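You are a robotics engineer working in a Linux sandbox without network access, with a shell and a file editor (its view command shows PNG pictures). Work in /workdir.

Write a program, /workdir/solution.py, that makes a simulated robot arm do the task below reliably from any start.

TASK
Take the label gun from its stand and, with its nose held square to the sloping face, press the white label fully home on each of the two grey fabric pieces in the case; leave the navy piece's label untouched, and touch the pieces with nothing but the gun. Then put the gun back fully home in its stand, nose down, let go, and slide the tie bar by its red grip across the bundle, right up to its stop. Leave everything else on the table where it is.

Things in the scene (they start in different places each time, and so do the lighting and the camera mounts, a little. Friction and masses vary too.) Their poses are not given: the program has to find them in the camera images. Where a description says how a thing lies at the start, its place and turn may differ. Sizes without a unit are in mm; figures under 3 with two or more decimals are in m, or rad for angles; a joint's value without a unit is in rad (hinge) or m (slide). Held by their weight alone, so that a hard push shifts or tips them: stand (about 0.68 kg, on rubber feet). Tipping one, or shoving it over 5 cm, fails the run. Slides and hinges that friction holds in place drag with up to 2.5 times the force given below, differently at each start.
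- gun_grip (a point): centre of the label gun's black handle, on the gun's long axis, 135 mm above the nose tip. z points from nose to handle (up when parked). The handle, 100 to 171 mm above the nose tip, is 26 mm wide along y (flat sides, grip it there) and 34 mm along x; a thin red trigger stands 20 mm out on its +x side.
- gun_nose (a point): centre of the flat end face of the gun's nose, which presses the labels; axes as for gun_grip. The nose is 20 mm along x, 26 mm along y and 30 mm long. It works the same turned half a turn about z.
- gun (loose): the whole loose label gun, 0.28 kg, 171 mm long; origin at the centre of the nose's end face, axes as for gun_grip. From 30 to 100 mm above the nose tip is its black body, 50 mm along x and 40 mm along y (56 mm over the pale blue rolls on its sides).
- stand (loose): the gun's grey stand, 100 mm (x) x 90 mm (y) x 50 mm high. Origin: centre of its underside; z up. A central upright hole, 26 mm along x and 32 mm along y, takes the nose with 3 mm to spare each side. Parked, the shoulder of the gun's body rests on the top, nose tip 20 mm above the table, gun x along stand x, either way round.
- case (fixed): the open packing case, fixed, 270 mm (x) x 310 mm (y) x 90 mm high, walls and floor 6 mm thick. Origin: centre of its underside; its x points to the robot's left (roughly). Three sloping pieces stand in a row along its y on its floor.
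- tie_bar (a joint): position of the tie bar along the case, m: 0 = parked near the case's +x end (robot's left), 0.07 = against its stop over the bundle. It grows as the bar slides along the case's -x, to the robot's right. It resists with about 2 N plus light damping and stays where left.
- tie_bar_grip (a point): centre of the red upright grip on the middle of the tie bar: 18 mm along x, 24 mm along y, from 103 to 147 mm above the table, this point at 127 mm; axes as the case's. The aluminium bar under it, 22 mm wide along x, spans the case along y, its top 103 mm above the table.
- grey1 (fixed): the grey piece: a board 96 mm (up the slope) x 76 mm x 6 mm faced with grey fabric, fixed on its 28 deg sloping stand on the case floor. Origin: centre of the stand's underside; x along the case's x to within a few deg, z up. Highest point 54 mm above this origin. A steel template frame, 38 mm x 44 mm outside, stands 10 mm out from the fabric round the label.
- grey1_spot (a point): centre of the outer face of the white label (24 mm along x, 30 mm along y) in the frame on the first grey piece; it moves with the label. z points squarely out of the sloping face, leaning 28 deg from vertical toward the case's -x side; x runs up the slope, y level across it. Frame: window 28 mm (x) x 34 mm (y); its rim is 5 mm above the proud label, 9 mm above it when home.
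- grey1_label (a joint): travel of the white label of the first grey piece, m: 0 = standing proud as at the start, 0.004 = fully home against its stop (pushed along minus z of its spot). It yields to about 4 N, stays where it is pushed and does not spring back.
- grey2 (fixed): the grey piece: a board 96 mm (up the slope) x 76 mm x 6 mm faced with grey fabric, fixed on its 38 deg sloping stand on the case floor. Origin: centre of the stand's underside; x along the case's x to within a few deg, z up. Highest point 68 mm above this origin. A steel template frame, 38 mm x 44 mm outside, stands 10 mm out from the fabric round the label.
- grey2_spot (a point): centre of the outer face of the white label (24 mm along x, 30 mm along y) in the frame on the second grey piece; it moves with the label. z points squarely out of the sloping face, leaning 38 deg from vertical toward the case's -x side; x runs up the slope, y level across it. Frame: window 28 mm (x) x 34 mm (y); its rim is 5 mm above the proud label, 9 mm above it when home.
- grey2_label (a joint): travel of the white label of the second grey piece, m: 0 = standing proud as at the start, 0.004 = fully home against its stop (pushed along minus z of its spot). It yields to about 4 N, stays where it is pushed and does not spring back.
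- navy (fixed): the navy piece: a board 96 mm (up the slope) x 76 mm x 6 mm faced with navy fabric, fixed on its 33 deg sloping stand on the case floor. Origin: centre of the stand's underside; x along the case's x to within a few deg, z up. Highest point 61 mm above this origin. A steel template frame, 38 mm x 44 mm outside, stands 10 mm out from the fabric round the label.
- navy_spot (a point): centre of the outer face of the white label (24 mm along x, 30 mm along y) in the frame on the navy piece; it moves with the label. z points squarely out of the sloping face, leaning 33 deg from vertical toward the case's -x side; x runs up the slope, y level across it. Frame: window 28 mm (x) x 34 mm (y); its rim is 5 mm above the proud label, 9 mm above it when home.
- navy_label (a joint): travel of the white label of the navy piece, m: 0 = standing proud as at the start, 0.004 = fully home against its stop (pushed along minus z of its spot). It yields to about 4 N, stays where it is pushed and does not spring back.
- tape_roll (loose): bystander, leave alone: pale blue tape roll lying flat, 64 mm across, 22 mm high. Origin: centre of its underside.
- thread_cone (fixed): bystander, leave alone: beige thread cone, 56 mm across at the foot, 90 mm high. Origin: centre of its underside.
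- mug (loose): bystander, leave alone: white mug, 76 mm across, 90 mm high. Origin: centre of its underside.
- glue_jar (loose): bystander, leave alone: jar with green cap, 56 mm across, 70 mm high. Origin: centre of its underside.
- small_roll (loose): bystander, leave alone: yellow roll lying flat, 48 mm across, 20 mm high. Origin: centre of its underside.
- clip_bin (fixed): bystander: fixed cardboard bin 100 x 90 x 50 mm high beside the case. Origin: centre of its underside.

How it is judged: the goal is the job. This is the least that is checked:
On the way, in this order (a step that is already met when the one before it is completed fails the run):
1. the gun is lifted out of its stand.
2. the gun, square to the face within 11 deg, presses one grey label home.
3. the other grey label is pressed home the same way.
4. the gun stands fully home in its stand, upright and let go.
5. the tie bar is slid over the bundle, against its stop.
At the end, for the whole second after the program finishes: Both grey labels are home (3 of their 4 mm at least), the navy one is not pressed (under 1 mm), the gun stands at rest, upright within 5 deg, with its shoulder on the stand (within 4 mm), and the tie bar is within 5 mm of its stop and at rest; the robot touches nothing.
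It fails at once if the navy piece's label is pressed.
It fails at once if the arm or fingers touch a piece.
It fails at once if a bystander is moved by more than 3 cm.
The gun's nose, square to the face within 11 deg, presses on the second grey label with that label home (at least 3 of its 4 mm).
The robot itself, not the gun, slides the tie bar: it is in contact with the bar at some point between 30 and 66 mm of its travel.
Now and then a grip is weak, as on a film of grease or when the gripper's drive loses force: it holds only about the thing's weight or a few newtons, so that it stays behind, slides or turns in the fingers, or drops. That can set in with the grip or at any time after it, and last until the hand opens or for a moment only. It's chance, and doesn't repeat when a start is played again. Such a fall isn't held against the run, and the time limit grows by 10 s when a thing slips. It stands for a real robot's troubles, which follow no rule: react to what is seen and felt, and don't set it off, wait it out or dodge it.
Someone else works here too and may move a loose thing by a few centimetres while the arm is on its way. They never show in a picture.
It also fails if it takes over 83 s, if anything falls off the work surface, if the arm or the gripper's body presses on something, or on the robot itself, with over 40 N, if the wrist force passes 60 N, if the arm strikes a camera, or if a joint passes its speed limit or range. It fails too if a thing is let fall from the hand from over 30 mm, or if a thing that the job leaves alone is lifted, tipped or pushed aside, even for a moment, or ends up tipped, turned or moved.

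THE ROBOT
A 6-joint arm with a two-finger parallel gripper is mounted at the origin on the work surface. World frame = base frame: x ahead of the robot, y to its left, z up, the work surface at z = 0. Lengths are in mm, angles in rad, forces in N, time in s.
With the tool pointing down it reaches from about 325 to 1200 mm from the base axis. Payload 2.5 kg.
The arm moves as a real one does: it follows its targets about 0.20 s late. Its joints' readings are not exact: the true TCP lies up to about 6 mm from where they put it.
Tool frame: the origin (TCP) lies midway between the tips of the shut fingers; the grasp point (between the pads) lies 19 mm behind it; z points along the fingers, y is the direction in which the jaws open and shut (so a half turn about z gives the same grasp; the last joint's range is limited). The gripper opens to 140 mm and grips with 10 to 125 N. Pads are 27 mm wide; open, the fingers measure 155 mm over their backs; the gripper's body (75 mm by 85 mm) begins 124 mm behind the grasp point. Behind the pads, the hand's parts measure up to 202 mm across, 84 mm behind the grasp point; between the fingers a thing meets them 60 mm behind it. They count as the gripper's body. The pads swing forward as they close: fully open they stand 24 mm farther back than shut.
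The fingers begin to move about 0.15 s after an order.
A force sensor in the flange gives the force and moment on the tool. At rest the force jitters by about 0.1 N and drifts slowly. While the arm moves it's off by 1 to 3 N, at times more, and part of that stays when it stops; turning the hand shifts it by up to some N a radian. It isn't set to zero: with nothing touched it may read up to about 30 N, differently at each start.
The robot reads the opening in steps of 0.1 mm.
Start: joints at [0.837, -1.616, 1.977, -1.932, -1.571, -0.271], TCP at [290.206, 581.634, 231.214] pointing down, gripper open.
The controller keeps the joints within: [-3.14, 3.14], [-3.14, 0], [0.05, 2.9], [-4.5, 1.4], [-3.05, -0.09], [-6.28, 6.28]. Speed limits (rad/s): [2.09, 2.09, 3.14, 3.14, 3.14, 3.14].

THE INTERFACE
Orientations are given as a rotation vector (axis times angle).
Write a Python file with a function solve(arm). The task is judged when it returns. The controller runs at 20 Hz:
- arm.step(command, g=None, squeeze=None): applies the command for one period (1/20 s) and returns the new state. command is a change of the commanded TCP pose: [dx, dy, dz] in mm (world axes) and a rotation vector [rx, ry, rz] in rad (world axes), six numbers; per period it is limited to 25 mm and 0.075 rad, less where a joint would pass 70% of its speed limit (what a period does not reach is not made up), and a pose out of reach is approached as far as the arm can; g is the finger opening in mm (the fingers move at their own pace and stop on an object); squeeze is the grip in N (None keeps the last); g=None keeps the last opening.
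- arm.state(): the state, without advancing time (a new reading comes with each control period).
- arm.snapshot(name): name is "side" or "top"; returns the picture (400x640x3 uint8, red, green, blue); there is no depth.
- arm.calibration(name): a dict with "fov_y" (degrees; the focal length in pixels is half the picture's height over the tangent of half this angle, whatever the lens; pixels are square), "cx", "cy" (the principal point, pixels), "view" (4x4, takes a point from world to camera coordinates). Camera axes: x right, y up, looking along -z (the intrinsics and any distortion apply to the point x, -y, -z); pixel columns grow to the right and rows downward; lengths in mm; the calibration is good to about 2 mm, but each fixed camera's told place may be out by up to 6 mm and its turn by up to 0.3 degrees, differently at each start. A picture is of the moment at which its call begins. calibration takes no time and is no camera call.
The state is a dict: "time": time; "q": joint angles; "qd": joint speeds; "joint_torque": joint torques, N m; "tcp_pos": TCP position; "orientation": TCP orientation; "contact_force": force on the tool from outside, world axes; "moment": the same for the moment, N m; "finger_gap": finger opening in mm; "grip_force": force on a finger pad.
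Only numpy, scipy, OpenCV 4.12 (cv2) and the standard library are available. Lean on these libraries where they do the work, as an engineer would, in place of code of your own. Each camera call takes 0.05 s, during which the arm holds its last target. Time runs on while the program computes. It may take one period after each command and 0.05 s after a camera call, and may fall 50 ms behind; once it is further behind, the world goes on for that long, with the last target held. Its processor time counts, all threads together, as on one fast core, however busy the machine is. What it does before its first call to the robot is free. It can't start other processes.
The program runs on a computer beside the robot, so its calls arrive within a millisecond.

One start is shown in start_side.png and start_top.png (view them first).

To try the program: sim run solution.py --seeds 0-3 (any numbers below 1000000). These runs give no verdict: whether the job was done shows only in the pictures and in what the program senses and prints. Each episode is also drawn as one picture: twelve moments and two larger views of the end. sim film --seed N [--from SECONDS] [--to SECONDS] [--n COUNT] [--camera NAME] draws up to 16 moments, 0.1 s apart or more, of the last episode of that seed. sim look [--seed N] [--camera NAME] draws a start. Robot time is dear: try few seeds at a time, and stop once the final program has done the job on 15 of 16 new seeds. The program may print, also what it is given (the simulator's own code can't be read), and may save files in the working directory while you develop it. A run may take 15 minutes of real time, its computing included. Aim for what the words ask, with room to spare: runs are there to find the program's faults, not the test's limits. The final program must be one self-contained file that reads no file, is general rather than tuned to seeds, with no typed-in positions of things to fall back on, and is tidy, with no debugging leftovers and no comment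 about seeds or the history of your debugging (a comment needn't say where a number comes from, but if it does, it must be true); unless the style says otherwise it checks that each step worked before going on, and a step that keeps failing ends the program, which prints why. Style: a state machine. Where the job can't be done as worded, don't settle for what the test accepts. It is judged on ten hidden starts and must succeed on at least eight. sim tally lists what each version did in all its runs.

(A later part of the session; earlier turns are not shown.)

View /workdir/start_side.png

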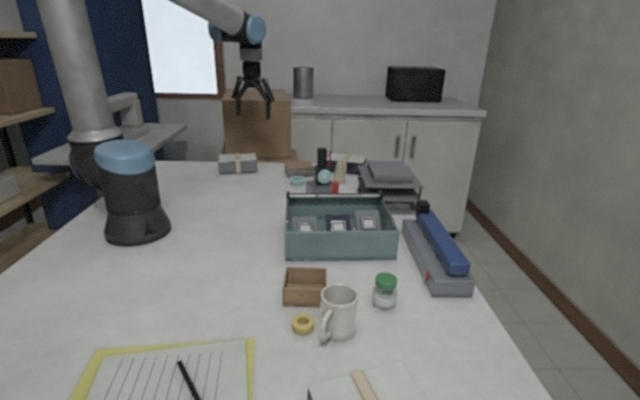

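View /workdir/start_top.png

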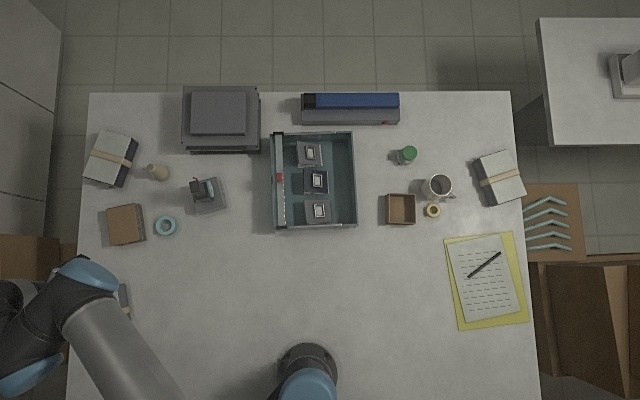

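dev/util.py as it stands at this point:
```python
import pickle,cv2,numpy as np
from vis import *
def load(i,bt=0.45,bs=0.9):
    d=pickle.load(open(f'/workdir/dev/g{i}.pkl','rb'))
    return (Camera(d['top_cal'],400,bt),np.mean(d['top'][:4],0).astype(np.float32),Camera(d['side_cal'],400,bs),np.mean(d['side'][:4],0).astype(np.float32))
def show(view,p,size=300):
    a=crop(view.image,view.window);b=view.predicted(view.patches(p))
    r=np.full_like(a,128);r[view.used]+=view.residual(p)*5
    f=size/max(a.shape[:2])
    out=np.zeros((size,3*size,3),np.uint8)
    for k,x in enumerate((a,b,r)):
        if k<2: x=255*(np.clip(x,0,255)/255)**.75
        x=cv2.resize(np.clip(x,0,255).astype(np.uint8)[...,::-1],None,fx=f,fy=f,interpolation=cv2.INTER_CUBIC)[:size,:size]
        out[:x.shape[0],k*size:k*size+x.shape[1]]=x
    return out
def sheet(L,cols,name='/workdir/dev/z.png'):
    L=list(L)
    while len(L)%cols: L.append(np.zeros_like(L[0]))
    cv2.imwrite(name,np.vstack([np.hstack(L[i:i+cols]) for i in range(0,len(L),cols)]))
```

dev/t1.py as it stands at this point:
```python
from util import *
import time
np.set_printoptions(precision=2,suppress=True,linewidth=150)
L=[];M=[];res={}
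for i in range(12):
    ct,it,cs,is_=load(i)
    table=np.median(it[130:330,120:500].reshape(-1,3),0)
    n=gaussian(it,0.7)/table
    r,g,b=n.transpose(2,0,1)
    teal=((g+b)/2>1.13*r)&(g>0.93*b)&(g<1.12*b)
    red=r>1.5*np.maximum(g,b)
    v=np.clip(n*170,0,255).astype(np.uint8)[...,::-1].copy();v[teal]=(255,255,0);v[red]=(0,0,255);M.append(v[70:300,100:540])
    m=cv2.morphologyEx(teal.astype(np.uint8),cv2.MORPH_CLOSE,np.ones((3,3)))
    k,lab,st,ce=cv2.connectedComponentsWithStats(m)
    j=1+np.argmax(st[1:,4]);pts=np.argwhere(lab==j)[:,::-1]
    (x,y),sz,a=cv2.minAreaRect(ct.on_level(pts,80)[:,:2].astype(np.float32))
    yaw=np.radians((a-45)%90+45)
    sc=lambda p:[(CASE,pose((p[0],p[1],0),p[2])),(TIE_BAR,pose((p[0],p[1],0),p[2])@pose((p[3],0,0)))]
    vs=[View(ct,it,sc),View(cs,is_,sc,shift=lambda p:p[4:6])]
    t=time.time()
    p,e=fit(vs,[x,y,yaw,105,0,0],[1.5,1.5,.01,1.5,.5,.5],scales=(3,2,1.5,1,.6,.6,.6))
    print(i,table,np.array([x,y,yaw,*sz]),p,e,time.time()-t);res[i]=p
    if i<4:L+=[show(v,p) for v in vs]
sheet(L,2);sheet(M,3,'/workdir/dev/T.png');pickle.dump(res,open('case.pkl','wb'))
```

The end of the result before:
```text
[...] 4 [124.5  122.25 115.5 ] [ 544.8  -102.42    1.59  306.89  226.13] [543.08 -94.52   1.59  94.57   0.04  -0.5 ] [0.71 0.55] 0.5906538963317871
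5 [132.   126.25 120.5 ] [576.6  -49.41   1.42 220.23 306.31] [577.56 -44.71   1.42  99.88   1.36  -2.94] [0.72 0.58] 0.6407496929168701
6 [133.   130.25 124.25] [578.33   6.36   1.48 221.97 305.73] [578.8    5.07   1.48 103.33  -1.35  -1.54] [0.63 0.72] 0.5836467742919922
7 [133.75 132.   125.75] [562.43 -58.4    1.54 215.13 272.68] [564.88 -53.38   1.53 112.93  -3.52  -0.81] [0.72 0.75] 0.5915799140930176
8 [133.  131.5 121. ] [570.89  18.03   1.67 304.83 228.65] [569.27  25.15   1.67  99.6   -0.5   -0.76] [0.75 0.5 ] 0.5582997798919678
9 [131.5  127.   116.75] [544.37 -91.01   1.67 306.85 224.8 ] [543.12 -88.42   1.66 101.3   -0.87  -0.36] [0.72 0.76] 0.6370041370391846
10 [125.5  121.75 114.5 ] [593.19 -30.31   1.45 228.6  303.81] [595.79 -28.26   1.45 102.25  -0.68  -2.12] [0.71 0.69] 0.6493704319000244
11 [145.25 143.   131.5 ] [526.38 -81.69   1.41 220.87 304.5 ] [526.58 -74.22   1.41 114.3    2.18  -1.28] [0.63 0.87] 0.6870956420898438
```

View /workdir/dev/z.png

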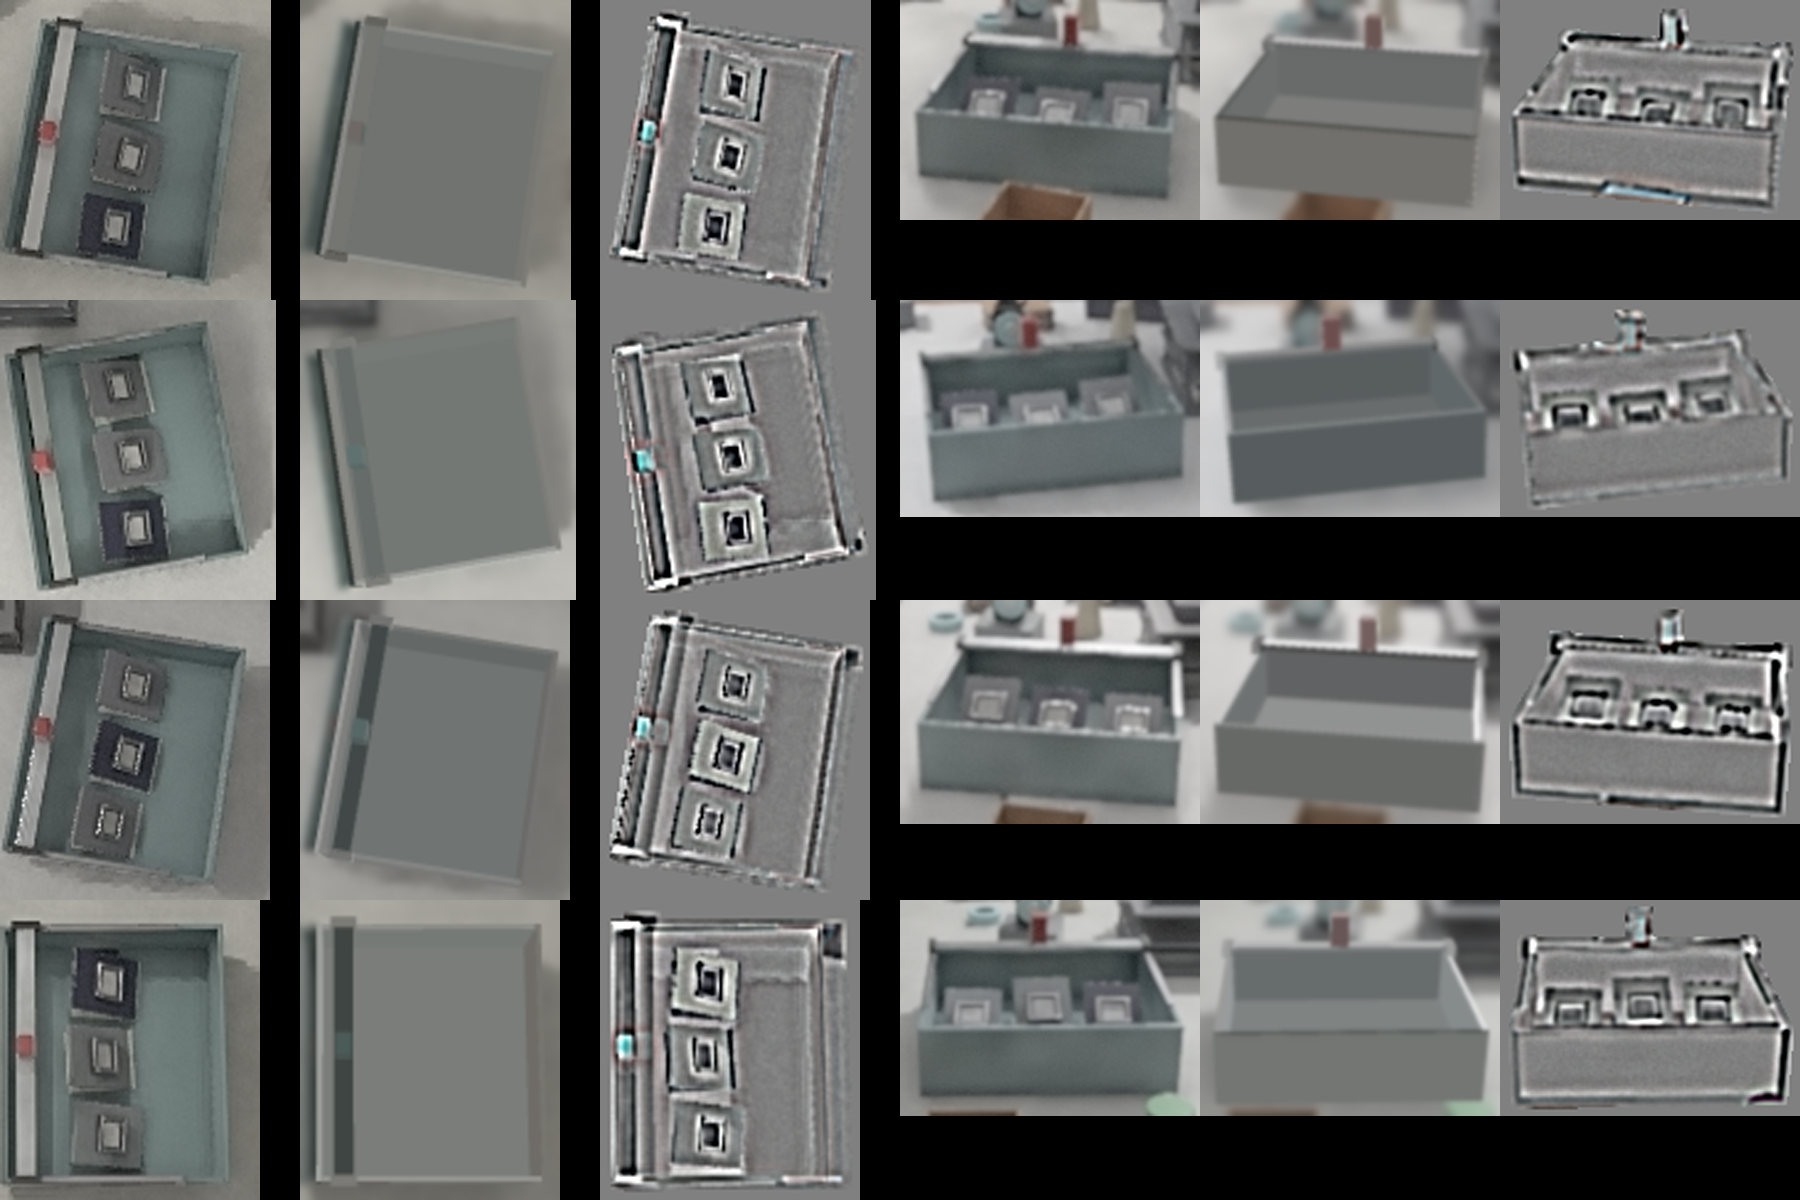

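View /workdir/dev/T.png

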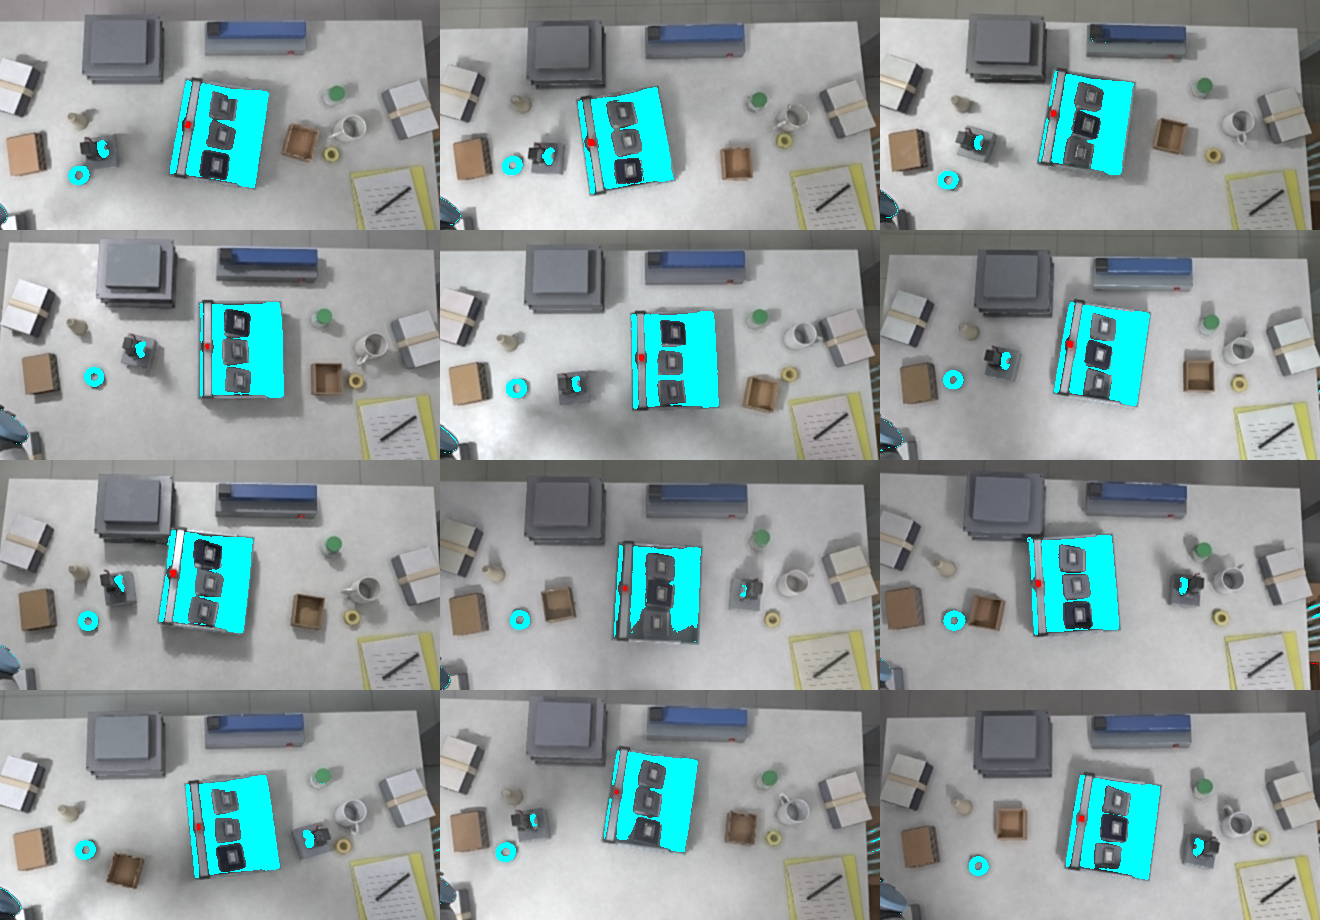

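```bash
cd /workdir/dev; sed -i 's/np.ones((3,3))/np.ones((13,13))/; s/1.13\*r/1.09*r/' t1.py
python3 - <<'E'
s=open('t1.py').read()
s=s.replace("    m=cv2.morphologyEx(teal.astype(np.uint8),cv2.MORPH_CLOSE,np.ones((13,13)))\n    k,lab,st,ce=cv2.connectedComponentsWithStats(m)\n    j=1+np.argmax(st[1:,4]);pts=np.argwhere(lab==j)[:,::-1]\n",
"""    k,lab,st,ce=cv2.connectedComponentsWithStats(cv2.morphologyEx(teal.astype(np.uint8),cv2.MORPH_OPEN,np.ones((3,3))))
    j=1+np.argmax(st[1:,4]);pts=np.argwhere(lab==j)[:,::-1]
""")
s=s.replace("    sc=lambda","""    k,lab,st,ce=cv2.connectedComponentsWithStats(red.astype(np.uint8))
    G=ct.on_level(ce[1:],143);j=np.argmin(np.linalg.norm(G[:,:2]-(x,y),axis=1)+1e3*(st[1:,4]<15));G=G[j]
    x,y=G[:2]-108*np.array([np.cos(yaw),np.sin(yaw)])
    sc=lambda""").replace("yaw,105","yaw,108").replace("(3,2,1.5,1,.6,.6,.6)","(2,1.5,1,.6,.6,.6)")
open('t1.py','w').write(s)
E
OMP_NUM_THREADS=1 python3 t1.py
```

View /workdir/dev/z.png

```text
0 [134.5  131.25 122.25] [542.31 -49.98   1.4  223.14 313.31] [543.74 -42.25   1.4  100.58  -0.72  -0.19] [0.44 0.35] 0.6041121482849121
1 [133.25 131.25 125.12] [523.5   76.75   1.73 308.8  226.84] [523.07  82.05   1.72 103.63   1.78   1.97] [0.54 0.43] 0.5139877796173096
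2 [130.75 128.25 124.75] [580.36  -0.3    1.43 232.82 312.53] [581.37   1.3    1.43 107.55  -0.91  -0.35] [0.4  0.26] 0.5076391696929932
3 [130.25 128.   119.5 ] [569.11 -80.95   1.6  312.71 230.69] [569.1  -78.07   1.6  104.82   0.01   0.56] [0.36 0.44] 0.465193510055542
4 [124.5  122.25 115.5 ] [543.28 -86.34   1.59 313.07 231.6 ] [542.82 -80.88   1.59 103.22   0.16  -0.89] [0.52 0.3 ] 0.48671579360961914
5 [132.   126.25 120.5 ] [576.39 -34.76   1.42 225.21 312.71] [576.95 -34.     1.42 104.64   0.98  -0.95] [0.56 0.54] 0.5153079032897949
6 [133.   130.25 124.25] [576.7   19.47   1.48 228.93 312.08] [579.3   25.09   1.48 102.54  -1.01  -0.5 ] [0.41 0.52] 0.47400403022766113
7 [133.75 132.   125.75] [547.72 -43.26   1.54 222.06 306.15] [547.4  -39.54   1.53 104.17   1.57  -1.31] [0.51 0.62] 0.4786965847015381
8 [133.  131.5 121. ] [567.84  32.74   1.67 311.19 234.54] [567.84  34.44   1.67 106.82  -0.12   0.89] [0.57 0.48] 0.4544661045074463
9 [131.5  127.   116.75] [541.13 -72.98   1.66 312.79 229.83] [541.23 -70.84   1.66 106.    -1.72  -0.32] [0.5  0.57] 0.5077188014984131
10 [125.5  121.75 114.5 ] [591.99 -14.13   1.44 235.99 310.64] [593.26 -11.89   1.45 106.83  -0.12  -1.49] [0.54 0.46] 0.5141544342041016
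11 [145.25 143.   131.5 ] [526.08 -67.68   1.41 226.84 310.84] [527.45 -64.27   1.41 104.5    1.74  -2.17] [0.63 0.63] 0.5493037700653076
```

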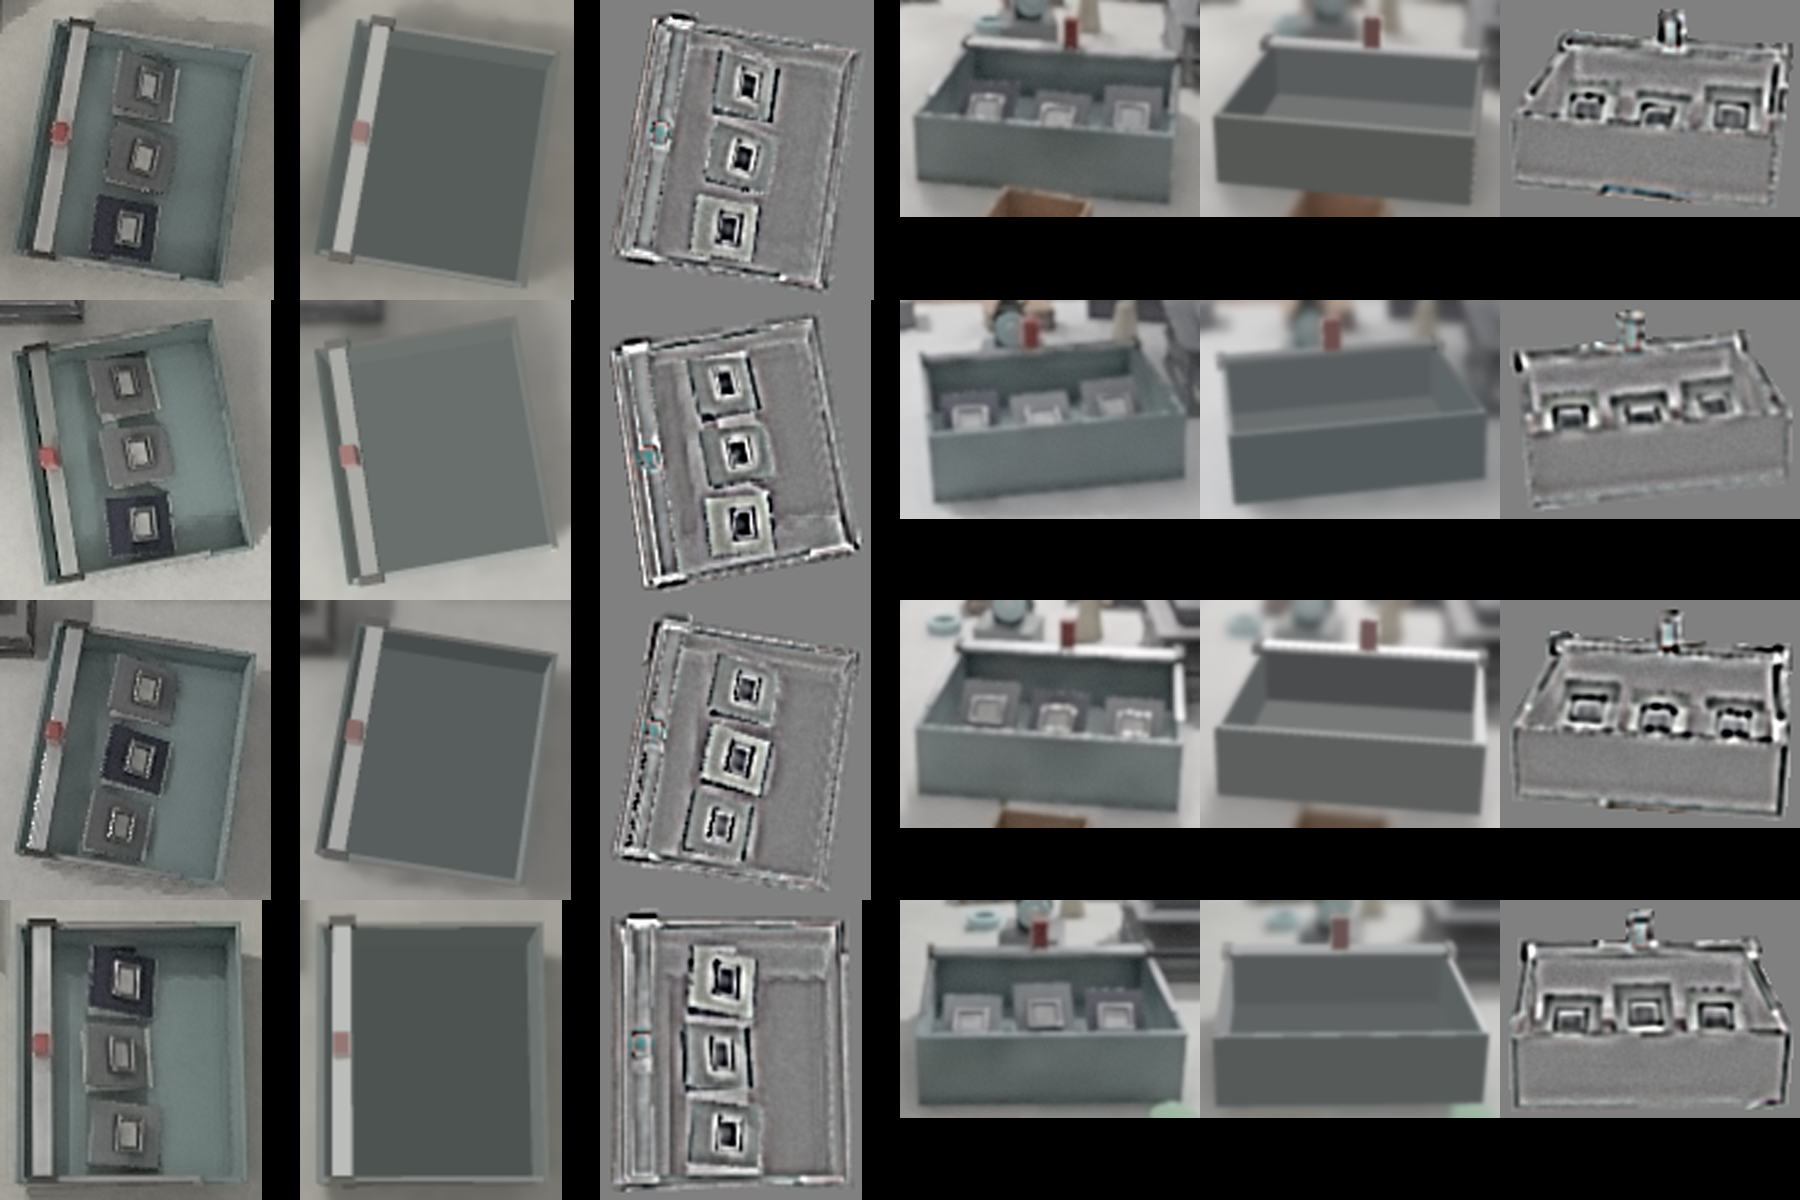

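```bash
cd /workdir/dev; cat > t2.py <<'E'
from util import *
np.set_printoptions(precision=2,suppress=True,linewidth=150)
res=pickle.load(open('case.pkl','rb'));L=[]
for i in range(12):
    ct,it,cs,is_=load(i)
    sc=lambda p:[(CASE,pose((p[0],p[1],0),p[2])@np.diag([p[6],p[7],1,1])),(TIE_BAR,pose((p[0],p[1],0),p[2])@pose((p[3],0,0)))]
    vs=[View(ct,it,sc),View(cs,is_,sc,shift=lambda p:p[4:6])]
    p,e=fit(vs,[*res[i],1,1],[1.5,1.5,.01,1.5,.5,.5,.01,.01],scales=(1,)*8+(.6,)*8)
    print(i,res[i],p-[*res[i],1,1],p[3].round(1),p[6:]*[270,310],e)
    if i in(0,3):L+=[show(v,p,600) for v in vs[:2-i//3]]
sheet(L,1)
E
OMP_NUM_THREADS=1 python3 t2.py
```

View /workdir/dev/z.png

```text
0 [543.74 -42.25   1.4  100.58  -0.72  -0.19] [ 0.6   2.11  0.   -1.86 -1.06  0.28 -0.01 -0.01] 98.7 [267.84 307.24] [0.43 0.33]
1 [523.07  82.05   1.72 103.63   1.78   1.97] [-0.78  4.26  0.   -4.18  0.25  0.66 -0.    0.  ] 99.4 [269.39 310.02] [0.5  0.43]
2 [581.37   1.3    1.43 107.55  -0.91  -0.35] [ 0.78  0.79 -0.   -0.45 -0.44 -0.17  0.01 -0.01] 107.1 [272.13 307.08] [0.39 0.22]
3 [569.1  -78.07   1.6  104.82   0.01   0.56] [ 0.08  2.08  0.   -1.83  0.19  0.53 -0.01 -0.01] 103.0 [267.03 307.37] [0.36 0.41]
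4 [542.82 -80.88   1.59 103.22   0.16  -0.89] [ 0.12  0.09  0.    0.42 -0.16 -0.15 -0.   -0.  ] 103.6 [268.98 308.87] [0.52 0.28]
5 [576.95 -34.     1.42 104.64   0.98  -0.95] [-1.04  0.2  -0.    0.21  0.21  0.41 -0.02 -0.01] 104.8 [265.69 306.49] [0.52 0.51]
6 [579.3   25.09   1.48 102.54  -1.01  -0.5 ] [ 1.6   3.96  0.   -3.9  -0.6   0.16 -0.01 -0.01] 98.6 [268.62 308.25] [0.37 0.48]
7 [547.4  -39.54   1.53 104.17   1.57  -1.31] [-0.22  6.39  0.   -6.04  0.23  0.53 -0.01 -0.01] 98.1 [268.62 307.75] [0.46 0.49]
8 [567.84  34.44   1.67 106.82  -0.12   0.89] [-0.12  1.46 -0.   -1.39 -0.06  0.26 -0.01 -0.  ] 105.4 [268.53 308.76] [0.56 0.49]
9 [541.23 -70.84   1.66 106.    -1.72  -0.32] [ 0.25  0.94  0.   -0.53 -2.5   0.16 -0.   -0.01] 105.5 [269.48 307.47] [0.5 0.4]
10 [593.26 -11.89   1.45 106.83  -0.12  -1.49] [-0.69  0.72 -0.   -0.28 -0.12 -0.53 -0.01 -0.01] 106.6 [266.82 307.83] [0.53 0.41]
11 [527.45 -64.27   1.41 104.5    1.74  -2.17] [ 0.17  1.12 -0.   -0.71  0.35  0.87 -0.03 -0.01] 103.8 [261.92 307.47] [0.58 0.57]
```

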